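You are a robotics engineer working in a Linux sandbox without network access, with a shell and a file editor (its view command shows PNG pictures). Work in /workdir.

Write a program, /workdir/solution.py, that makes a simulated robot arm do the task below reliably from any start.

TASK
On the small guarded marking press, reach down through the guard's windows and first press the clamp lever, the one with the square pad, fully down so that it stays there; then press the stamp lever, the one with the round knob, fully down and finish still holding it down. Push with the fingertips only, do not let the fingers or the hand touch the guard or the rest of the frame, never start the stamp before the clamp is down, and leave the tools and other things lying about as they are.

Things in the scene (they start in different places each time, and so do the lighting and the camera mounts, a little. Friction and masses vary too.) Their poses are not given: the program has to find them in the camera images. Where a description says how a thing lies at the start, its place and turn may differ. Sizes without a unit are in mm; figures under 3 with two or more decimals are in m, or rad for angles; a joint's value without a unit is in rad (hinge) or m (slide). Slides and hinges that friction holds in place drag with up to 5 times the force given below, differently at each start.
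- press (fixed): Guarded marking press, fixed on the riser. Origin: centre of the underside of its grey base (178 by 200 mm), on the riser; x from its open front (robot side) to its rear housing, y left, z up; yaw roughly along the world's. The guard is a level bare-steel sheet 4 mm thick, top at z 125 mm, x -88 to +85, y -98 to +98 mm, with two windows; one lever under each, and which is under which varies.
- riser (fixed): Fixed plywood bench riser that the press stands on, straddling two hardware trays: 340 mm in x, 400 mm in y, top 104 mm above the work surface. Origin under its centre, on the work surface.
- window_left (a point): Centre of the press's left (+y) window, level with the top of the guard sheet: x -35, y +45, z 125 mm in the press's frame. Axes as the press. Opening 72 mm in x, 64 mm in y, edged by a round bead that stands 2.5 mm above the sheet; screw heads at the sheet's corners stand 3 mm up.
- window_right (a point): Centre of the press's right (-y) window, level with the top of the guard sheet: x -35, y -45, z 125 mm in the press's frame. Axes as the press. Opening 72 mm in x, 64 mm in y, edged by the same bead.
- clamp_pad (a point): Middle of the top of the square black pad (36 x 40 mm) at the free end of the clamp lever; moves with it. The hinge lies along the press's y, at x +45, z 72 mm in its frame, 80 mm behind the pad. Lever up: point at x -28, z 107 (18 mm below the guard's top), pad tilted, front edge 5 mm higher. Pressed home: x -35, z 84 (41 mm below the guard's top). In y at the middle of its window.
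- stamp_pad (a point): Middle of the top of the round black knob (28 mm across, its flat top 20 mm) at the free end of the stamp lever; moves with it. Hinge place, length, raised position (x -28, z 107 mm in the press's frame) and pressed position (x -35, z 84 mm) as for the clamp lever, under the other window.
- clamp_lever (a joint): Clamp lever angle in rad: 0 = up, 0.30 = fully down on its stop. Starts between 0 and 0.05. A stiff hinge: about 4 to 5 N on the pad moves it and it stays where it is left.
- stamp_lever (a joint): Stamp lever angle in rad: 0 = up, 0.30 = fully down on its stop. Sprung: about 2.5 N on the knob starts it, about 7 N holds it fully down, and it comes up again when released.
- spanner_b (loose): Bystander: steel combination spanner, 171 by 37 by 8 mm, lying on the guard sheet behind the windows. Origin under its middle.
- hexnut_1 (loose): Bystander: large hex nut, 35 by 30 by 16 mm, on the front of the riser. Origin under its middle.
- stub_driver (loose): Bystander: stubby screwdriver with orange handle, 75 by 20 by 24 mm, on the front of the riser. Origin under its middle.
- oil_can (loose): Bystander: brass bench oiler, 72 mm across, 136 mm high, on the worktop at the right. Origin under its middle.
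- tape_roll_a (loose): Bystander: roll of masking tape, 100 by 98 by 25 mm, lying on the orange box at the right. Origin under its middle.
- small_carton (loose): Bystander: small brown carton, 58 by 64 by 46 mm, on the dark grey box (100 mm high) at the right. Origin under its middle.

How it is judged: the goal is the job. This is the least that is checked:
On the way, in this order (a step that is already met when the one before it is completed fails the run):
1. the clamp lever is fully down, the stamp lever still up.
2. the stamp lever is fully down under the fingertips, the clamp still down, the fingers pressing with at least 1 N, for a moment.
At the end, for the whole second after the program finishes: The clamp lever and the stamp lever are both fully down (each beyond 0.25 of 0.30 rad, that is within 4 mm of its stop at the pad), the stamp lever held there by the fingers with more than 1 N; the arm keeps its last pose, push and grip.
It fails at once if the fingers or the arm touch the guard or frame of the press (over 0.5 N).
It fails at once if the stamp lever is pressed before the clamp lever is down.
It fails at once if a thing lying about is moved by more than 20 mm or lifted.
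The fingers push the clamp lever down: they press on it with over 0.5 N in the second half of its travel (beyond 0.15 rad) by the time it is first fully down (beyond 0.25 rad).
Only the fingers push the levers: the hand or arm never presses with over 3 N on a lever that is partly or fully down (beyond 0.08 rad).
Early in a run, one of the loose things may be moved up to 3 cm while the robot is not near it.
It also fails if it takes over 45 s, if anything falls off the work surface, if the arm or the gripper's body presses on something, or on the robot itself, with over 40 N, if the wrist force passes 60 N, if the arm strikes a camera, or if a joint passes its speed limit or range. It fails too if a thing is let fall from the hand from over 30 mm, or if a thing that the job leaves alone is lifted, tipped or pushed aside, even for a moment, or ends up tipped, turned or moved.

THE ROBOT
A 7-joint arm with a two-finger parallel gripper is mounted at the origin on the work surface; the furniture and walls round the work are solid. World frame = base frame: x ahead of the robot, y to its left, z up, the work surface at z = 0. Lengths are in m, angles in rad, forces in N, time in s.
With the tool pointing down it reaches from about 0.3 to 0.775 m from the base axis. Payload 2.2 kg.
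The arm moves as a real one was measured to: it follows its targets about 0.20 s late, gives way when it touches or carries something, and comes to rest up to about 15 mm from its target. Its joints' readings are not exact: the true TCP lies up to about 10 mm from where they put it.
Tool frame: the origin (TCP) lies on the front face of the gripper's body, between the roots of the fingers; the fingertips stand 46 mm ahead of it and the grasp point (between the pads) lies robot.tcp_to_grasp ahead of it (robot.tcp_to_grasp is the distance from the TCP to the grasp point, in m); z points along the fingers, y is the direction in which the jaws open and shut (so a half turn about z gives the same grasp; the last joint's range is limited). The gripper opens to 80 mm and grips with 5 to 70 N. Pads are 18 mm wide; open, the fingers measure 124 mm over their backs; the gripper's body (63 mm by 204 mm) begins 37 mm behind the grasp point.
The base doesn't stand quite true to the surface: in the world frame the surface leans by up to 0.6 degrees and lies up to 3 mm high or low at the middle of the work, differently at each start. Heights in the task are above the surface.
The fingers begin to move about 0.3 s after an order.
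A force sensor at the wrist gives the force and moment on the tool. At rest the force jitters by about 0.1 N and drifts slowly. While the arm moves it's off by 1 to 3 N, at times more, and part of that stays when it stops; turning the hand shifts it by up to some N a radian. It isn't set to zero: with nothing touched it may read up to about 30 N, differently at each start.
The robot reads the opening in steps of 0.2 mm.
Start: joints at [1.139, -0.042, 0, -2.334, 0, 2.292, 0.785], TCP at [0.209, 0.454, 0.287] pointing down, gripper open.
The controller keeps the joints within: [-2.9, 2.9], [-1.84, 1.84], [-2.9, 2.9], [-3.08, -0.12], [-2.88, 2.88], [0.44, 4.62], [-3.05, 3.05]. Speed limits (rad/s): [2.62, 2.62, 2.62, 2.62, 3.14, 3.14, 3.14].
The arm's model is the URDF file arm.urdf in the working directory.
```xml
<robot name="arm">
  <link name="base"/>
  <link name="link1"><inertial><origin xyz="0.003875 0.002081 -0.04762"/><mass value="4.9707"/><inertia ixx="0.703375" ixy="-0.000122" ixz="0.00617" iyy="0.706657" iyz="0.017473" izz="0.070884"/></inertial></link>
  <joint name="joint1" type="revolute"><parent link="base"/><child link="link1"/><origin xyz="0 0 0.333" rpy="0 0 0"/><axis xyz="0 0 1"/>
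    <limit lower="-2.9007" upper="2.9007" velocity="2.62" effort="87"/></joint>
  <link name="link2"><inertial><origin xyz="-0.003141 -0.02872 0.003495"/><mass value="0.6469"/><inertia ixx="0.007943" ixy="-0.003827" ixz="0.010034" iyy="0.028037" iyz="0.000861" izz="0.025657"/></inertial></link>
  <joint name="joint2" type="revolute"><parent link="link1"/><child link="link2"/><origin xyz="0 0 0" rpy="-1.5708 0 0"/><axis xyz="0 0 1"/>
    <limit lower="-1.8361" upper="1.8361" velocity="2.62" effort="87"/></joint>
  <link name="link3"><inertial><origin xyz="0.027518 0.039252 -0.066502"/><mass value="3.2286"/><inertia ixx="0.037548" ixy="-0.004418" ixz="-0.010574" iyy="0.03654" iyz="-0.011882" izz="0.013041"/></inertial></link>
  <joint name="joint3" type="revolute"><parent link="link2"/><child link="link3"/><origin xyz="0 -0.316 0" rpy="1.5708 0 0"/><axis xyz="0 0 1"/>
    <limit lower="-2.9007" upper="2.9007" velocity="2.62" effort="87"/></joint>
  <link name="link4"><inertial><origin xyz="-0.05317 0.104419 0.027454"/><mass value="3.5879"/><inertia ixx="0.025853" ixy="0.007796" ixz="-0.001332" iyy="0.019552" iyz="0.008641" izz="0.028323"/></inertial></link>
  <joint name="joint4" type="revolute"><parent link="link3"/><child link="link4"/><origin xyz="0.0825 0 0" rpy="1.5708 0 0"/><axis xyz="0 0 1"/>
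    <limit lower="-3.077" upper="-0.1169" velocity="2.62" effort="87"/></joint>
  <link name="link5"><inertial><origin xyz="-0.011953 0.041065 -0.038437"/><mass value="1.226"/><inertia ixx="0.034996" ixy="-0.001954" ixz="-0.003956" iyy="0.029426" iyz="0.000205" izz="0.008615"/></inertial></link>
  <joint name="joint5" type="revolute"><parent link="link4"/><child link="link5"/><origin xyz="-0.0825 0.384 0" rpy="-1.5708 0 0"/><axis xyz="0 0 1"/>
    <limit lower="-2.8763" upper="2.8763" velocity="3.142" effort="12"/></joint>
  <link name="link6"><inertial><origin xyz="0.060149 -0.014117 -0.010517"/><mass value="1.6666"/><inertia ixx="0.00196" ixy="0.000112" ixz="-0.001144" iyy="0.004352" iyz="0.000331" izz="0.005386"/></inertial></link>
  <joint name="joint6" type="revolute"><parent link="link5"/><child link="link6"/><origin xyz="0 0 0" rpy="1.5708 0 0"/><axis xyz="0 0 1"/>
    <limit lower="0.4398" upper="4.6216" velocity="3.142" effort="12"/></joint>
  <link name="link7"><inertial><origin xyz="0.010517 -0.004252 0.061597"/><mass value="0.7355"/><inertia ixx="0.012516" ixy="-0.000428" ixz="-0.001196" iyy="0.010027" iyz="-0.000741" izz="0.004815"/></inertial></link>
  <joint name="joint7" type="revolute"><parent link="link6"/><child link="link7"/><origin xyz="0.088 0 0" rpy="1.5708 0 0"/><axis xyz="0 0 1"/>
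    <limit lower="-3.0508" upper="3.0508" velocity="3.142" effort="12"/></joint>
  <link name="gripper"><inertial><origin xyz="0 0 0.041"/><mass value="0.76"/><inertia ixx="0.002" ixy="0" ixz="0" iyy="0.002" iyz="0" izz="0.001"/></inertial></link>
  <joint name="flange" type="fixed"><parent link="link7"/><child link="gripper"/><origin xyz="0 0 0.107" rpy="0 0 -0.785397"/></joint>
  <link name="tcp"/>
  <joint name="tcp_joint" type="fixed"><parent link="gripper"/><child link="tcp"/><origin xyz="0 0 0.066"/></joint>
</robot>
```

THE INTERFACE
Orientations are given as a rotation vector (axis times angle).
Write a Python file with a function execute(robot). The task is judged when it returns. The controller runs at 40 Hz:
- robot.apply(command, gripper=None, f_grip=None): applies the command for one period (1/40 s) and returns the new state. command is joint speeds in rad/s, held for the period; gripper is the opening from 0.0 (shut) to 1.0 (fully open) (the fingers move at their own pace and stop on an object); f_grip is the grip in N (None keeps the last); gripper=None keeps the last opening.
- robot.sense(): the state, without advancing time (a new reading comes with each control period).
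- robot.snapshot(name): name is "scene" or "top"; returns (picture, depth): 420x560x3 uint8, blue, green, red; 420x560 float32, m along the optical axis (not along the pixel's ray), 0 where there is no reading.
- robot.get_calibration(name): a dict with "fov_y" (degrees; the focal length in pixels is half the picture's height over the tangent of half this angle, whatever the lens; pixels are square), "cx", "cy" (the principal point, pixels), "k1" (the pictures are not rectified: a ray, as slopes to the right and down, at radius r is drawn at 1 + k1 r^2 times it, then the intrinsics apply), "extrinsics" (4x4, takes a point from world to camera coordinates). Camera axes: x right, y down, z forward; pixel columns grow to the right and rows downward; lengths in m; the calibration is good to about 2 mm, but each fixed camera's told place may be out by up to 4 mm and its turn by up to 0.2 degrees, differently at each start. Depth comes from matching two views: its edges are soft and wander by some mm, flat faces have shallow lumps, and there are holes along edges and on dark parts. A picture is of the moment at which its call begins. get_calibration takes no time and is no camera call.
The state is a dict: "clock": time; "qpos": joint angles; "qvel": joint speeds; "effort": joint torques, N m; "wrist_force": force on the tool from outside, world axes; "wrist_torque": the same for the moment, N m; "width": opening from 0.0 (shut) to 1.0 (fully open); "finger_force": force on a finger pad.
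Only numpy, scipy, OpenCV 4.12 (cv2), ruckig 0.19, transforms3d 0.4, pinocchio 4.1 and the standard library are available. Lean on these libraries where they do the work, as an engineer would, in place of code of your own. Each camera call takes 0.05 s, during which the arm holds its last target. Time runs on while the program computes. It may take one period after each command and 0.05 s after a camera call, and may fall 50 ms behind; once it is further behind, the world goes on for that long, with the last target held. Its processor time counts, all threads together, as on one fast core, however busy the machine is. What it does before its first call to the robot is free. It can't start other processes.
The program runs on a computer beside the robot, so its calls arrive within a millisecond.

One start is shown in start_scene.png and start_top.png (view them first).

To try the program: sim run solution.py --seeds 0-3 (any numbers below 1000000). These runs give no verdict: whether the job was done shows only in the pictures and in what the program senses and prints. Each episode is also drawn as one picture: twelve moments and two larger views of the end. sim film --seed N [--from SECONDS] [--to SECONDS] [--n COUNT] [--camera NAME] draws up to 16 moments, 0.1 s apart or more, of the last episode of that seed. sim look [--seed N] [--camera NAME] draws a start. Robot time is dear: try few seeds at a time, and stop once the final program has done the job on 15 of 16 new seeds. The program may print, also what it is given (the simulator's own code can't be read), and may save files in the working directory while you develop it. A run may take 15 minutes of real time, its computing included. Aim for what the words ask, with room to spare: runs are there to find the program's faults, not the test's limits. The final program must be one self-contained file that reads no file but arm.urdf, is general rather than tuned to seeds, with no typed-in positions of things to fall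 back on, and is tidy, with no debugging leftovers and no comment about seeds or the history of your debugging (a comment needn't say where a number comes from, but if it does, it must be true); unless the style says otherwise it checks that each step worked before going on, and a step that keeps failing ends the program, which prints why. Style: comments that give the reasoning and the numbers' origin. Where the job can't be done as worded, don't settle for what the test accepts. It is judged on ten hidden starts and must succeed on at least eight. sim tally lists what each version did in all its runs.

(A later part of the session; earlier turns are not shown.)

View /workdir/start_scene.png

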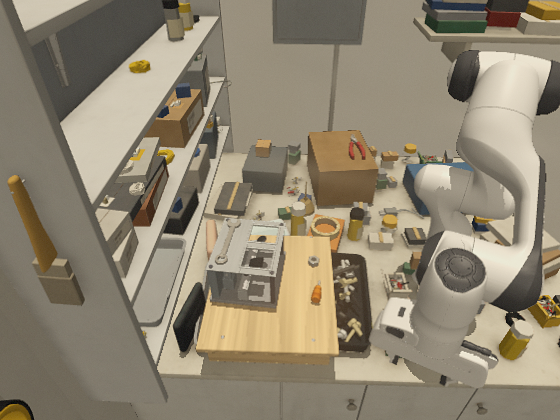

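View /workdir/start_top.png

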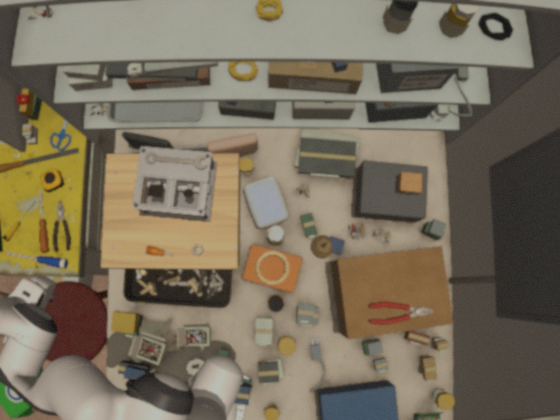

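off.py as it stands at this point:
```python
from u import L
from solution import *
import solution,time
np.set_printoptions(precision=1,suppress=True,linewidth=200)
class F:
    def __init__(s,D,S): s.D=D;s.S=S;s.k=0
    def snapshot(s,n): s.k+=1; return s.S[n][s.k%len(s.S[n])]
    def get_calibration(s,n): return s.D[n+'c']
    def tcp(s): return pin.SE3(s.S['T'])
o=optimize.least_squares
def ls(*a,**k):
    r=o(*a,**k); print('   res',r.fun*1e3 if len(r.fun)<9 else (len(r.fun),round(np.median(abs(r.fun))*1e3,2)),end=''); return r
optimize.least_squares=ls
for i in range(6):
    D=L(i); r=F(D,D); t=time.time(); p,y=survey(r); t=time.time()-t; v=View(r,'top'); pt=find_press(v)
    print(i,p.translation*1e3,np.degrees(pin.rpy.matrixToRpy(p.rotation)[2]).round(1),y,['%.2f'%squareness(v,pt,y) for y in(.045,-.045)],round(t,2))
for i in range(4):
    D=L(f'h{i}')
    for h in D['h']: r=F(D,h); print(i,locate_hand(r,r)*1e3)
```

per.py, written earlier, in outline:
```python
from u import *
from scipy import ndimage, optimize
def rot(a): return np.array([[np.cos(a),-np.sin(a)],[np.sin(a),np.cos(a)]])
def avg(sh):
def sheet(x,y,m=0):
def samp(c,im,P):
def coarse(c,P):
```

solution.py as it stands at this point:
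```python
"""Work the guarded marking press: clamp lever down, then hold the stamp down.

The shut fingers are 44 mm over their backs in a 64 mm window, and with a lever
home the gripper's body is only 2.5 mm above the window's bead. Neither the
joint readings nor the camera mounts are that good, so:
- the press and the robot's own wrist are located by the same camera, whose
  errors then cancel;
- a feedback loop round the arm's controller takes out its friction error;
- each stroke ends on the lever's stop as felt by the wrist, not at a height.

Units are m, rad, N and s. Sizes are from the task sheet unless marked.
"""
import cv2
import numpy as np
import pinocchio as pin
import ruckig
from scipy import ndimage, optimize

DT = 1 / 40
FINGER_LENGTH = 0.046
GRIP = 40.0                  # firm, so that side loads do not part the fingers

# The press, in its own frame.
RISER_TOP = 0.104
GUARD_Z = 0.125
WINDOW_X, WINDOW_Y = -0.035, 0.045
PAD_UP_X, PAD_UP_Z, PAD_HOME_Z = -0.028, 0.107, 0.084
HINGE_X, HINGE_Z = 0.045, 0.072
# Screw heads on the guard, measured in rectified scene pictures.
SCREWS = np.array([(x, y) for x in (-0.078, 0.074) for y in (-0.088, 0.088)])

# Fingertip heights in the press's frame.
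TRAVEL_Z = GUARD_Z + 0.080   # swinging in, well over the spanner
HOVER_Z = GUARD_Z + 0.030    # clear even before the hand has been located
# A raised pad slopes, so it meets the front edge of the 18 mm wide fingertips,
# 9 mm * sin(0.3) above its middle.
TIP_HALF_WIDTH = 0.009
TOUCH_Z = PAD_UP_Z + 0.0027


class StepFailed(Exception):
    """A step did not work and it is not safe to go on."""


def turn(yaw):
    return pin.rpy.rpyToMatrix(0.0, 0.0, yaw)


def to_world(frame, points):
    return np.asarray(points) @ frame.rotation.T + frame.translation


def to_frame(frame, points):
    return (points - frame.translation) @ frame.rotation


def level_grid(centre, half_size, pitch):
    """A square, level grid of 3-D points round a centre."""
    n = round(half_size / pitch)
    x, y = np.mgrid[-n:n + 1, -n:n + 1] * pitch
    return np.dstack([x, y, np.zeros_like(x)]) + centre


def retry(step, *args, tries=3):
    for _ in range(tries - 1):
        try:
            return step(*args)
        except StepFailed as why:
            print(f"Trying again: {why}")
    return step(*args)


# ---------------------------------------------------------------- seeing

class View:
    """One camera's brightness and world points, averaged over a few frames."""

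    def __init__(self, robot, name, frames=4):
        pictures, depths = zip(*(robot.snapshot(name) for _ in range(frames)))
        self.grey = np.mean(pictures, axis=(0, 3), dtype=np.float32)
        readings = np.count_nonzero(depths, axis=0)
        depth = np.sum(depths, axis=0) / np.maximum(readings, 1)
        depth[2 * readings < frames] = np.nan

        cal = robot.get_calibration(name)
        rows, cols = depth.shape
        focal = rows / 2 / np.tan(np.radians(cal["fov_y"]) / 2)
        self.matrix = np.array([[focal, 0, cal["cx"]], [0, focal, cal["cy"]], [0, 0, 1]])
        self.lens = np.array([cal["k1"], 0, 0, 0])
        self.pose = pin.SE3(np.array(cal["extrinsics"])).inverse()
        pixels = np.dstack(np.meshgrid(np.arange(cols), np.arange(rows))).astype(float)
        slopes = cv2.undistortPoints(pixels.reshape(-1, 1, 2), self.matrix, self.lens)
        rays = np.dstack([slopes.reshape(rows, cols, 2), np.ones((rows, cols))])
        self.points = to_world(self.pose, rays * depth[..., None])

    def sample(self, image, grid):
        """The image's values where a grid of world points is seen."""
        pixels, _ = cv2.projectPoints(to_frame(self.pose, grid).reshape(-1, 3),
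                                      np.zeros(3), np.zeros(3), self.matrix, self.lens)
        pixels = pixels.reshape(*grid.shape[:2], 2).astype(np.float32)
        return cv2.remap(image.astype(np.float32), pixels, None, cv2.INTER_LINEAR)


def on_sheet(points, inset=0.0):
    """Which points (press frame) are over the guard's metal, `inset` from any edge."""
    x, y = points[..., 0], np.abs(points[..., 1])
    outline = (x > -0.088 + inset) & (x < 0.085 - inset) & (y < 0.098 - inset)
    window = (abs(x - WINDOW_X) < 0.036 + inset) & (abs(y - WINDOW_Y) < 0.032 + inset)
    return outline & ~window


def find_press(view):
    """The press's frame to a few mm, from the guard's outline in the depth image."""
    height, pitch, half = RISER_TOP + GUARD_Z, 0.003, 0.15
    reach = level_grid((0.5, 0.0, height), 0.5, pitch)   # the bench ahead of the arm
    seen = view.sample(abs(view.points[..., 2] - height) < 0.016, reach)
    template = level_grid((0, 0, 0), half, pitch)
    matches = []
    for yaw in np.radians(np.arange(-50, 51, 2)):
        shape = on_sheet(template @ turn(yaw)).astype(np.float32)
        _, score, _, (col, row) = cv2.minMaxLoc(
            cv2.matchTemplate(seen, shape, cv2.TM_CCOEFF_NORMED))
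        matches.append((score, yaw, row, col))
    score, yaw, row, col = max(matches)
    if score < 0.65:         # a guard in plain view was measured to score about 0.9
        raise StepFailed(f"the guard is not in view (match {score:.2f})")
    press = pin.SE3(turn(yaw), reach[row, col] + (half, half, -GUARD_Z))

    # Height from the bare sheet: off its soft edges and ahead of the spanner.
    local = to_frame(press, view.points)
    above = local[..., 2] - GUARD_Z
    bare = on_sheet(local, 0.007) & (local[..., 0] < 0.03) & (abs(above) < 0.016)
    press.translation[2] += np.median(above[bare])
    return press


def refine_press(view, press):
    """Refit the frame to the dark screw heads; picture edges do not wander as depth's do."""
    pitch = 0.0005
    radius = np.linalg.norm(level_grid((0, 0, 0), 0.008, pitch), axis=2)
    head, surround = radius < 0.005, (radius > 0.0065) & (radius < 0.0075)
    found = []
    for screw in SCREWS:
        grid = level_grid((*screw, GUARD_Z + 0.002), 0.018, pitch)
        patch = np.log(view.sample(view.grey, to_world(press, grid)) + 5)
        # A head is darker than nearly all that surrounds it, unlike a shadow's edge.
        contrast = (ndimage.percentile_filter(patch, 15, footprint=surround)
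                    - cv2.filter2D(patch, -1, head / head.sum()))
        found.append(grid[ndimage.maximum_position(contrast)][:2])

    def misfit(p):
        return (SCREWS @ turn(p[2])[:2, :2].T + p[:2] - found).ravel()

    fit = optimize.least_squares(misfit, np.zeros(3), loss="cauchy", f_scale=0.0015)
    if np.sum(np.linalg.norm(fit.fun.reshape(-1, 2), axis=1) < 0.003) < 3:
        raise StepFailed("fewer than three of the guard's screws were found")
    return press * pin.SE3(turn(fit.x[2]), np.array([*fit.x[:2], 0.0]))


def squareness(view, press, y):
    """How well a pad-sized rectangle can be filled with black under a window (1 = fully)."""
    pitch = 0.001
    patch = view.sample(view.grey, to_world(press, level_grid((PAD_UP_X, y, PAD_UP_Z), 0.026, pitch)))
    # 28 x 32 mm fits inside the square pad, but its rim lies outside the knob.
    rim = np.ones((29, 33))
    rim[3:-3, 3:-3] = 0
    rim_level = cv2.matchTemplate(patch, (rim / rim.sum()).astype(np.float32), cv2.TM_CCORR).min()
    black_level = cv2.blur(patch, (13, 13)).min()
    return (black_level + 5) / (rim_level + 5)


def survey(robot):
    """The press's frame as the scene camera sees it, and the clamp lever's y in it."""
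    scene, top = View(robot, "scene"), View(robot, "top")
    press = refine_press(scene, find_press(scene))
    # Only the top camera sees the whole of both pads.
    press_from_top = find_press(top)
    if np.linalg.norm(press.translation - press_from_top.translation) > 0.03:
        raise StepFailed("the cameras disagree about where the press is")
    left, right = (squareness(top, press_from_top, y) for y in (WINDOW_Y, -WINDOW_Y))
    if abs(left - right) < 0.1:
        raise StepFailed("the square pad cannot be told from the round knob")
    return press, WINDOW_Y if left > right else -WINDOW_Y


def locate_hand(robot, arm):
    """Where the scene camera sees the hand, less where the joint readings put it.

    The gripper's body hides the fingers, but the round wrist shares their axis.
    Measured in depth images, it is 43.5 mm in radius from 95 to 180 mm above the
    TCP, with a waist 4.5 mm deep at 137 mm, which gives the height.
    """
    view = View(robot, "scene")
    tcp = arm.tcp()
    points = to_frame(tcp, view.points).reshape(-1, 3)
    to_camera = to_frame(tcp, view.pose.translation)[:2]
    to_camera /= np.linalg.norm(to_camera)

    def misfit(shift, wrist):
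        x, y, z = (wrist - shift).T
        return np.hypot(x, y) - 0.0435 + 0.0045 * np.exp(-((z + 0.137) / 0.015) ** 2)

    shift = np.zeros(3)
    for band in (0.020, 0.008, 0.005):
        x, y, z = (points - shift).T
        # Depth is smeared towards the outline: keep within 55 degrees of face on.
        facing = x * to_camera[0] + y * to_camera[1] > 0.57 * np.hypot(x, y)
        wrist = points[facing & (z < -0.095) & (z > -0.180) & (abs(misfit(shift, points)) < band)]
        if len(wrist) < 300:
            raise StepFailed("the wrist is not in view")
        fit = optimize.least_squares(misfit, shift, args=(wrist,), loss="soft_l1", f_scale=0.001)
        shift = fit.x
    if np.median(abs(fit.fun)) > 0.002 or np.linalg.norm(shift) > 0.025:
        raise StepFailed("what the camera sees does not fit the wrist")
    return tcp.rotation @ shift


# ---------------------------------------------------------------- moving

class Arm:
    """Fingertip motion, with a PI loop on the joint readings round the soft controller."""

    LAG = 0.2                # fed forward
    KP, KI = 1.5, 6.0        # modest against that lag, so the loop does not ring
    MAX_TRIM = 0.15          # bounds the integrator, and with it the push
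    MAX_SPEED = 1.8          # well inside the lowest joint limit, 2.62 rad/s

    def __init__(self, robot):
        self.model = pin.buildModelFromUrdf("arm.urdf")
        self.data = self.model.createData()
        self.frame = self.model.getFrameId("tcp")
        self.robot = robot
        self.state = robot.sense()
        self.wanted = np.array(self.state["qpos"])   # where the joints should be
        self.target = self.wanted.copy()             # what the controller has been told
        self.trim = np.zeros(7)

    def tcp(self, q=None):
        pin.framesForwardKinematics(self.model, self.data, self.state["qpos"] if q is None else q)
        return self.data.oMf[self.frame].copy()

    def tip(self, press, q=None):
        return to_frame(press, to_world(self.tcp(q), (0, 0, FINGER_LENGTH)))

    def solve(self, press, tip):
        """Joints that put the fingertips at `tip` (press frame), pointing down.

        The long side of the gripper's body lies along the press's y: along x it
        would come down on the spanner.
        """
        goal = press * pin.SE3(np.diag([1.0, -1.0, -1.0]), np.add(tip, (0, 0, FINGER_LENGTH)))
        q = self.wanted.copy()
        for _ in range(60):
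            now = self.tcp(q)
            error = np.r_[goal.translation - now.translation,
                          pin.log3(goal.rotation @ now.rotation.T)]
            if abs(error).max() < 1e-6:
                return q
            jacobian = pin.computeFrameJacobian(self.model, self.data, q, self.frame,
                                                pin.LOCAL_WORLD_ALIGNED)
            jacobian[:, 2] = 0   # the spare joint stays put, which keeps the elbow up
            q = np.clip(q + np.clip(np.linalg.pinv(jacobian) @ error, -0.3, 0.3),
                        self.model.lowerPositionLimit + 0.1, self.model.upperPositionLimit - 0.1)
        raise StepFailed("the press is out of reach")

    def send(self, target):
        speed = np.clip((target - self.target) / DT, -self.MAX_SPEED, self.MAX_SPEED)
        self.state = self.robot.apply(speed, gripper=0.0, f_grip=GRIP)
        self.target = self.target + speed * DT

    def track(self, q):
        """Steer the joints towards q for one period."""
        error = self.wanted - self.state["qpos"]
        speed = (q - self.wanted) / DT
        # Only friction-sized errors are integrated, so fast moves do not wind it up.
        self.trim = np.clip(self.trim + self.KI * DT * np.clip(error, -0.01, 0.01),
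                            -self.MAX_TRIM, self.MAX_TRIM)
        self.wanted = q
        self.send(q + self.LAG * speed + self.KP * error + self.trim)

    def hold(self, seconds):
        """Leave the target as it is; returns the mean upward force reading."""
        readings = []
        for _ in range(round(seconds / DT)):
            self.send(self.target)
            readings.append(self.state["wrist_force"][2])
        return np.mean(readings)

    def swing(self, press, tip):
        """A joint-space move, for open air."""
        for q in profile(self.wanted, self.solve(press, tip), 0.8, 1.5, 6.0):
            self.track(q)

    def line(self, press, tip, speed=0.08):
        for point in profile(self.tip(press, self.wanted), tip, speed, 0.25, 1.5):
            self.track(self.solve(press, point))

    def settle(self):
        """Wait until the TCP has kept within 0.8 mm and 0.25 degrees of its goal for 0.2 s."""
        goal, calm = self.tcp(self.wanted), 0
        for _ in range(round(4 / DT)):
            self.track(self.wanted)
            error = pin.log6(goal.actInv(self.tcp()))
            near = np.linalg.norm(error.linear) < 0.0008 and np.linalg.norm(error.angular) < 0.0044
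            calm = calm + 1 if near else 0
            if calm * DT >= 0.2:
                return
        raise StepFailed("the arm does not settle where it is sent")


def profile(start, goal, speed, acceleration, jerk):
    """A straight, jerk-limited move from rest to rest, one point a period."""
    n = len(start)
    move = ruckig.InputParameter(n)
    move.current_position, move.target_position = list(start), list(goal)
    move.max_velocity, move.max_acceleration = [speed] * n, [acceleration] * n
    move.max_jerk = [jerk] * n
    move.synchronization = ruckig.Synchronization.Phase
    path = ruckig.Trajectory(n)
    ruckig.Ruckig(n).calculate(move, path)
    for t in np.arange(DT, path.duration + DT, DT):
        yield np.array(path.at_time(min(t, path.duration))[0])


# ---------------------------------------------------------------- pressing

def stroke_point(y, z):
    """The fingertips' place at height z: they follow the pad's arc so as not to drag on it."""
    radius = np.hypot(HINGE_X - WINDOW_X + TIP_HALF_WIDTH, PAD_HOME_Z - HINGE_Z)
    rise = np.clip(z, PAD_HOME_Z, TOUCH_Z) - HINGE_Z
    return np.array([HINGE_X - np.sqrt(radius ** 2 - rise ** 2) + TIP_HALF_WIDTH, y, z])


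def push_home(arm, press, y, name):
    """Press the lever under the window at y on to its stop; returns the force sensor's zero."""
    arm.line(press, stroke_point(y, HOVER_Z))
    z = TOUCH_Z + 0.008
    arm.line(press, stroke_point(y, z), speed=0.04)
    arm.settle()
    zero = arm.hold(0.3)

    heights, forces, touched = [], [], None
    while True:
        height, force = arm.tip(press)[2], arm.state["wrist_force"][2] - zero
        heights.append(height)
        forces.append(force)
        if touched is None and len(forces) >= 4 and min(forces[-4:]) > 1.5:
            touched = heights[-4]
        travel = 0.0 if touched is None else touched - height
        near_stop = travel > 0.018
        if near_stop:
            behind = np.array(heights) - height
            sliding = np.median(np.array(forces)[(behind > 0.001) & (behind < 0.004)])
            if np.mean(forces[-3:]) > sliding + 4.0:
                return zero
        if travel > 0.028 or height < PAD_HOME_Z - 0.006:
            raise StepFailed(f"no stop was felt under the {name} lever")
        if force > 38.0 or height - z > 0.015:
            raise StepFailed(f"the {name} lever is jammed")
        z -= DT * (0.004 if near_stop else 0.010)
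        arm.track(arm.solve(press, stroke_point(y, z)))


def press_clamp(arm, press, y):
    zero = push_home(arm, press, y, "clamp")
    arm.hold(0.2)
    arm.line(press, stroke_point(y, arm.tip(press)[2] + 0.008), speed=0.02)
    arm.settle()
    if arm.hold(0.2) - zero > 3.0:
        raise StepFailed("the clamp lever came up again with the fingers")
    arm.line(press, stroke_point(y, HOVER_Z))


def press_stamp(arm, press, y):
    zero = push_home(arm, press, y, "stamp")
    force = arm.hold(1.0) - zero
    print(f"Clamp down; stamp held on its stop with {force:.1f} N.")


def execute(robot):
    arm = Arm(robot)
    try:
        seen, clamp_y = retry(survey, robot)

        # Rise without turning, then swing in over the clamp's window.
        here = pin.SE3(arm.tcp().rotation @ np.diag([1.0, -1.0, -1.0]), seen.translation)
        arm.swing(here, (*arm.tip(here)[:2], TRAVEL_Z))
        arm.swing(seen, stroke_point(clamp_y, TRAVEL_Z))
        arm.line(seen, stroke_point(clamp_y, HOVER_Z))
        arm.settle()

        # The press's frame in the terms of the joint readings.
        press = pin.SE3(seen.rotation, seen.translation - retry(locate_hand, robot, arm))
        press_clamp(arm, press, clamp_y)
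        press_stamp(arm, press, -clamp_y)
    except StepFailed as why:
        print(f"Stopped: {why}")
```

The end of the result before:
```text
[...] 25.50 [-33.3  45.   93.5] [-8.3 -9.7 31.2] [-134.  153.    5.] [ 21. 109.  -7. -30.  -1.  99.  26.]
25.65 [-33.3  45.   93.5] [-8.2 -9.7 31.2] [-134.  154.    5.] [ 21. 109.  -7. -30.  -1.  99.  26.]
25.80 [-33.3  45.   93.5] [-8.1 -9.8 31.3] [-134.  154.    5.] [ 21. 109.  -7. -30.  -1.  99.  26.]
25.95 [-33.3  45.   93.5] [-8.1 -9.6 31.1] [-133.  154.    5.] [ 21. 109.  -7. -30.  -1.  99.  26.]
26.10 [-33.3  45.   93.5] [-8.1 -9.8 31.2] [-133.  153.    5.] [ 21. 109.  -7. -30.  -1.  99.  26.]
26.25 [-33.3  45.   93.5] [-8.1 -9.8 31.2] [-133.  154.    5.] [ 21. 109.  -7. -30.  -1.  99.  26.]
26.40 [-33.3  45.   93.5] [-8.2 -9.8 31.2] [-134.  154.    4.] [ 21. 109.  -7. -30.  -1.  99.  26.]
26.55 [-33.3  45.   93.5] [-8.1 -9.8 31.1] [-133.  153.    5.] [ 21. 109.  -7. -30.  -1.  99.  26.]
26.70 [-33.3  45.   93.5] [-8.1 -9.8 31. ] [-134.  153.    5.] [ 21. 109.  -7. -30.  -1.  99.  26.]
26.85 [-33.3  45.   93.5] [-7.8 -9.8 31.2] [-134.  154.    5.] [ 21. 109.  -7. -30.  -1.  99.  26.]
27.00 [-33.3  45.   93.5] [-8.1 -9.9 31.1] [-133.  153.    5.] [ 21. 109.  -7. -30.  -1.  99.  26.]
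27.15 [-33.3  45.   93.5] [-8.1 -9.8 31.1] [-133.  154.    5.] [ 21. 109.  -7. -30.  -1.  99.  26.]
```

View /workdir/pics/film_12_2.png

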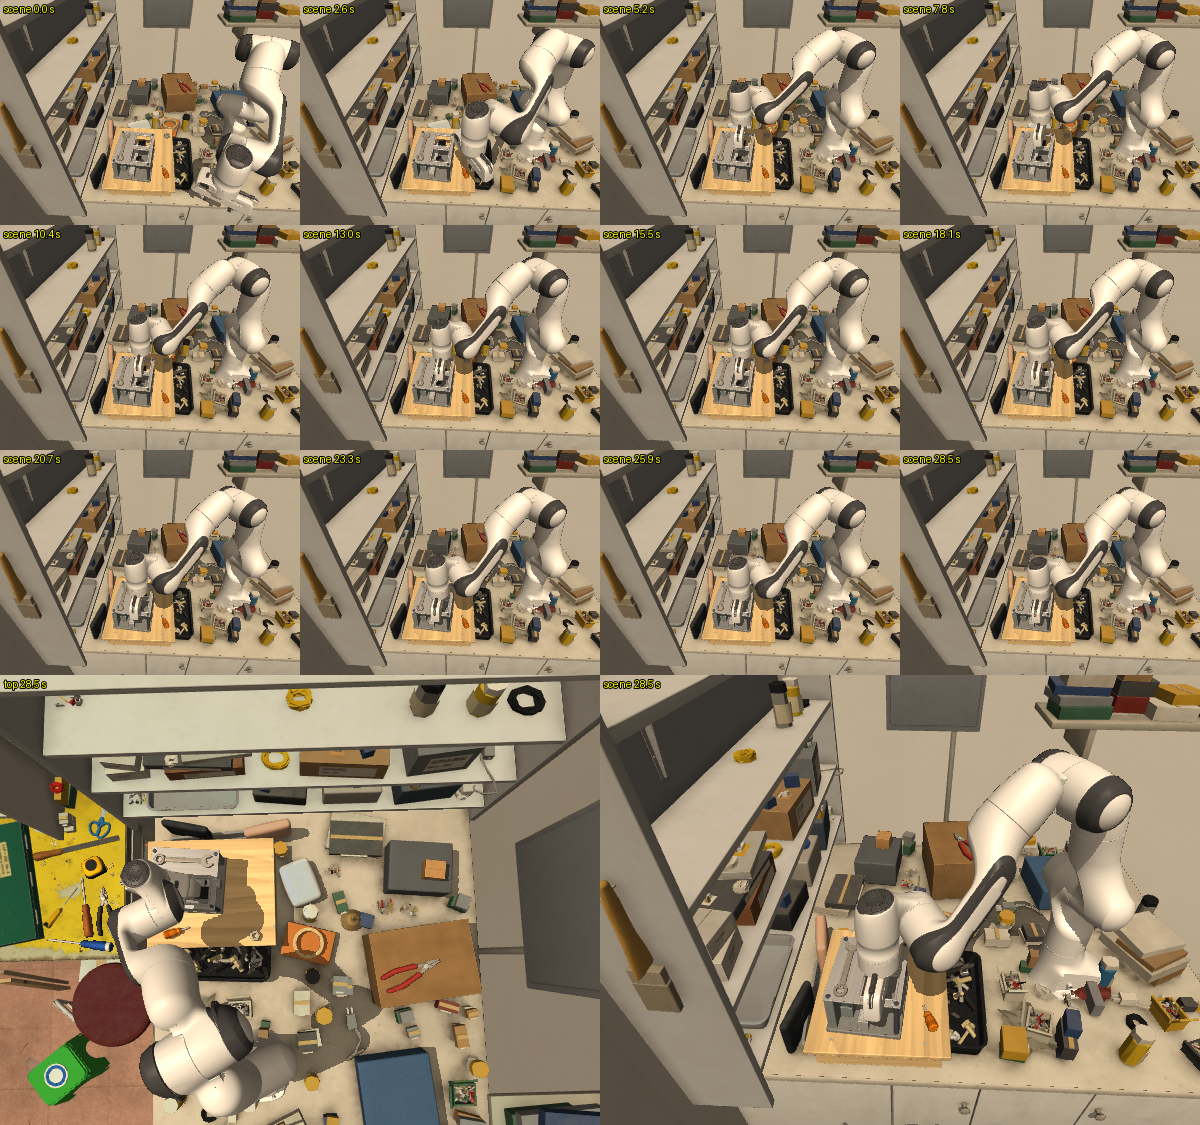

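```bash
cd /workdir; cat > ed.py <<'E'
s=open('solution.py').read()
def rep(a,b):
    global s
    assert s.count(a)==1,a; s=s.replace(a,b)
def between(a,b,new):
    global s
    i=s.index(a); j=s.index(b,i); s=s[:i]+new+s[j:]
rep('import cv2\n','from collections import deque\n\nimport cv2\n')
rep('''    Measured in depth images, it is 43.5 mm in radius from 95 to 180 mm above the
    TCP, with a waist 4.5 mm deep at 137 mm, which gives the height.''','''    It is 43.5 mm in radius from 105 to 190 mm above the TCP, with a waist 4.5 mm
    deep at 147 mm, which gives the height. (The shape was measured in depth
    images, and its height above the fingertips by touching the levers.)''')
rep('z + 0.137','z + 0.147'); rep('(z < -0.095) & (z > -0.180)','(z < -0.105) & (z > -0.190)')
between('    LAG = 0.2','    MAX_SPEED','''    LAG = 0.2                # the arm follows this late, which is not an error to correct
    KP, KI = 0.4, 3.0        # KP is about a quarter of the gain at which the arm rings
    # How far a target must lead before the joint moves: about 80 % of what slow
    # moves showed. Joints 3 and 5 hardly move with the tool pointing down.
    FRICTION = np.array([0.004, 0.005, 0.0, 0.007, 0.0, 0.019, 0.015])
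    MAX_TRIM = 0.15          # bounds the integrator, and with it the push
''')
rep('''        self.trim = np.zeros(7)
''','''        self.due = deque([self.wanted], maxlen=round(self.LAG / DT))
        self.heading = np.zeros(7)                   # each joint's last direction, -1 to 1
        self.trim = np.zeros(7)
''')
between('        error = self.wanted - self.state','    def hold','''        error = self.due[0] - self.state["qpos"]
        # Only friction-sized errors are integrated, so fast moves do not wind it up.
        self.trim = np.clip(self.trim + self.KI * DT * np.clip(error, -0.015, 0.015),
                            -self.MAX_TRIM, self.MAX_TRIM)
        self.heading = np.clip(self.heading + (q - self.wanted) / 0.002, -1, 1)
        self.wanted = q
        self.send(q + self.FRICTION * self.heading + self.KP * error + self.trim)

''')
rep('''        self.target = self.target + speed * DT
''','''        self.target = self.target + speed * DT
        self.due.append(self.wanted)
''')
rep('within 0.8 mm and 0.25 degrees','within 1 mm and 0.3 degrees'); rep('< 0.0008','< 0.001'); rep('< 0.0044','< 0.005')
between('def push_home','def execute','''def push_home(arm, press, y, name):
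    """Press the lever under the window at y on to its stop.

    Returns the force sensor's zero and the force that moved the lever just before
    the stop. The clamp's drag is not known beforehand (4 to 25 N), so the stop is
    told by the fingers stalling while the force climbs above that sliding force.
    """
    arm.line(press, stroke_point(y, HOVER_Z))
    arm.settle()             # be centred and still before entering the window
    z = TOUCH_Z + 0.008      # the margin covers the camera's error in height
    arm.line(press, stroke_point(y, z), speed=0.04)
    arm.settle()
    zero = arm.hold(0.25)

    heights, forces = np.empty(0), np.empty(0)
    for _ in range(round(12 / DT)):
        height, force = arm.tip(press)[2], arm.state["wrist_force"][2] - zero
        heights, forces = np.append(heights, height), np.append(forces, force)
        near_stop = height < PAD_HOME_Z + 0.008
        if near_stop:
            sliding = np.median(forces[(heights > height + 0.001) & (heights < height + 0.004)])
            stalled = np.ptp(heights[-round(0.3 / DT):]) < 0.0005
            if stalled and forces[-4:].mean() > sliding + SEATING_FORCE:
                return zero, sliding
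        if force > MAX_PUSH or height < PAD_HOME_Z - 0.007:
            break
        # The goal waits for the fingers, so that a stiff lever is loaded gradually
        # and the stop is met slowly.
        speed, lead = (0.005, 0.003) if near_stop else (0.010, 0.006)
        if height - z < lead:
            z -= speed * DT
        arm.track(arm.solve(press, stroke_point(y, z)))
    arm.line(press, stroke_point(y, HOVER_Z), speed=0.02)
    raise StepFailed(f"the {name} lever's stop was not felt ({force:.0f} N on it)")


def press_clamp(arm, press, y):
    """Leave the clamp down; returns the press's frame with its height corrected by touch."""
    zero, _ = push_home(arm, press, y, "clamp")
    press = press * pin.SE3(np.eye(3), np.array([0, 0, arm.tip(press)[2] - PAD_HOME_Z]))
    # A lever that sprang back would still be pushing on the fingers part way up.
    arm.line(press, stroke_point(y, PAD_HOME_Z + 0.006), speed=0.015)
    arm.settle()
    followed = arm.hold(0.2) - zero > 3.5   # more than the sensor keeps from a move
    arm.line(press, stroke_point(y, HOVER_Z), speed=0.05)
    if followed:
        raise StepFailed("the clamp lever did not stay down")
    return press


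def press_stamp(arm, press, y):
    """Put the stamp down and stay on it; returns the holding force."""
    zero, spring = push_home(arm, press, y, "stamp")
    # The arm keeps its last target, so that alone must outdo the spring.
    arm.hold(0.5)
    force = arm.hold(0.5) - zero
    if force < spring + SEATING_FORCE / 3:
        raise StepFailed(f"the stamp lever is not staying on its stop ({force:.1f} N on it)")
    return force


''')
rep('''        press_clamp(arm, press, clamp_y)
        press_stamp(arm, press, -clamp_y)
''','''        press = press_clamp(arm, press, clamp_y)
        force = retry(press_stamp, arm, press, -clamp_y, tries=2)
        print(f"The clamp is down and the stamp is held on its stop with {force:.1f} N.")
''')
rep('''TOUCH_Z = PAD_UP_Z + 0.0027
''','''TOUCH_Z = PAD_UP_Z + 0.0027

SEATING_FORCE = 4.0          # extra push that shows a stop; the moving sensor errs by 1 to 3 N
MAX_PUSH = 40.0              # above the stiffest clamp's 25 N, below the wrist's 60 N limit
''')
open('solution.py','w').write(s)
E
python3 ed.py; python3 off.py | tail -16 | sed 's/.*))//'
cat > side.py <<'E'

_lh=locate_hand
def locate_hand(robot,arm):
    r=_lh(robot,arm); q0=arm.wanted.copy(); q=q0.copy()
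    yaw=np.arctan2(arm.tcp().rotation[1,0],arm.tcp().rotation[0,0]); q[6]+=yaw-np.pi/2
    for x in profile(q0,q,1.5,4,20): arm.track(x)
    arm.settle(); G['side']=(arm.tcp().homogeneous,r,[robot.r.snapshot('scene') for _ in range(3)])
    for x in profile(q,q0,1.5,4,20): arm.track(x)
    return r
E
cat solution.py tail.py side.py > dbg.py; sim run dbg.py --seeds 2-5; python3 an.py 4
cat > sv.py <<'E'
from per import *
import glob,os
o=[]
for f in sorted(glob.glob('d/r*.pk'),key=os.path.getmtime)[-4:]:
    G=pickle.load(open(f,'rb')); T,r,sh=G['side']; c=G['cal']['scene']; im,d=avg(sh); w=24;k=14
    W=lambda p:T[:3,3]+r+T[:3,:3]@np.array(p)
    u,v=proj(c,W((0,0,.02))).astype(int); a=cv2.resize(im[v-w:v+w,u-w:u+w].astype('u1'),None,fx=k,fy=k,interpolation=cv2.INTER_CUBIC)
    sx=np.sign(T[1,0])
    for p in[(sx*.009,0,.046),(sx*.009,.005,.046),(sx*.009,-.005,.046),(sx*.009,0,.036),(sx*.009,0,.026)]:
        x=(proj(c,W(p))-[u-w,v-w]+.5)*k; cv2.circle(a,tuple(x.astype(int).tolist()),3,(0,0,255),-1)
    cv2.putText(a,f,(5,20),0,.6,(0,0,255)); o.append(a)
cv2.imwrite('v2.png',np.vstack([np.hstack(o[:2]),np.hstack(o[2:])]))
E
python3 sv.py
```

View /workdir/v.png

View /workdir/v2.png

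```text
0 [-6.4  0.9 -5.7]
0 [-7.   0.9 -4.8]
0 [-5.8  1.3 -4.2]
0 [-6.7  0.6 -3.7]
1 [ 0.7  0.4 -8.6]
1 [ 0.   0.3 -8.4]
1 [ -0.2   0.7 -12.6]
1 [ -0.    0.6 -11.1]
2 [ -3.2   3.7 -11.4]
2 [-3.2  3.7 -9.9]
2 [ -3.2   3.8 -10.8]
2 [ -3.1   3.9 -11.2]
3 [-0.3  0.5 -8.6]
3 [-0.5  0.3 -7.8]
3 [-0.4  0.5 -6.5]
3 [ 0.2  0.7 -7.1]
seed 2: ran (42.91 s, 0.43 s of it while the program computed)
  peaks (forces smoothed over 0.04 s; joint_speed as a share of its limit): {'wrist_N': 15.09, 'joint_speed': 0.49}
  printed:
    sq 0.34 sq 0.73 press [532.1 197.1  99.4] -4.6 -0.045
    hand [ -2.6   3.9 -10.4]
    The clamp is down and the stamp is held on its stop with 12.1 N.
    key 0.121585
seed 3: ran (42.04 s, 0.37 s of it while the program computed)
  peaks (forces smoothed over 0.04 s; joint_speed as a share of its limit): {'wrist_N': 16.54, 'joint_speed': 0.49}
  printed:
    sq 0.47 sq 0.79 press [532.8 150.1 100.7] 20.4 -0.045
    hand [-0.2  0.4 -8.7]
    The clamp is down and the stamp is held on its stop with 12.3 N.
    key 0.128573
seed 4: ran (43.28 s, 0.43 s of it while the program computed)
  peaks (forces smoothed over 0.04 s; joint_speed as a share of its limit): {'wrist_N': 17.33, 'joint_speed': 0.49}
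  printed:
    sq 0.41 sq 0.76 press [517.9 105.1 106.8] 6.7 -0.045
    hand [-2.8  0.5 -2.9]
    The clamp is down and the stamp is held on its stop with 12.2 N.
    key 0.131201
seed 5: ran (18.91 s, 0.43 s of it while the program computed)
  peaks (forces smoothed over 0.04 s; joint_speed as a share of its limit): {'wrist_N': 1.43, 'joint_speed': 0.49}
  printed:
    sq 0.78 sq 0.35 press [539.6 149.2 105.4] 11.2 0.045
    hand [ 1.6  1.1 -3.1]
    Stopped: the arm does not settle where it is sent
    key 0.130341
seed 2 drawn, picture: /workdir/pics/film_16_2.png
seed 3 drawn, picture: /workdir/pics/film_16_3.png
seed 4 drawn, picture: /workdir/pics/film_16_4.png
seed 5 drawn, picture: /workdir/pics/film_16_5.png
4 run
d/r0.130341.pk 0 t 16.6 zmin 151.7 zend 154.8 xyerr [0.1 0.1] tilt 0.06 Fmax [0.1 0.1 0.1] Fend -0.1  w 0.006
d/r0.121585.pk 0 t 22.7 zmin 84.4 zend 84.5 xyerr [1.  0.4] tilt 0.52 Fmax [ 3.   1.8 11.4] Fend 9.7  w 0.006
d/r0.121585.pk 1 t 39.6 zmin 84.9 zend 84.9 xyerr [1.6 0.7] tilt 0.10 Fmax [ 9.   2.6 12.3] Fend 11.9 lastsec min 11.8 w 0.006
d/r0.128573.pk 0 t 23.3 zmin 82.0 zend 82.1 xyerr [1.1 0.1] tilt 0.71 Fmax [ 2.9  1.9 16.7] Fend 14.7  w 0.006
d/r0.128573.pk 1 t 38.7 zmin 84.0 zend 84.0 xyerr [1.7 0.2] tilt 0.09 Fmax [ 9.4  0.7 12.6] Fend 12.4 lastsec min 12.3 w 0.006
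d/r0.131201.pk 0 t 22.3 zmin 85.4 zend 85.5 xyerr [1.5 0.1] tilt 0.64 Fmax [ 4.2  1.2 17.7] Fend 15.7  w 0.006
d/r0.131201.pk 1 t 40.0 zmin 84.0 zend 84.0 xyerr [1.3 0.3] tilt 0.12 Fmax [ 9.7  1.6 12.4] Fend 12.1 lastsec min 12.0 w 0.006
```

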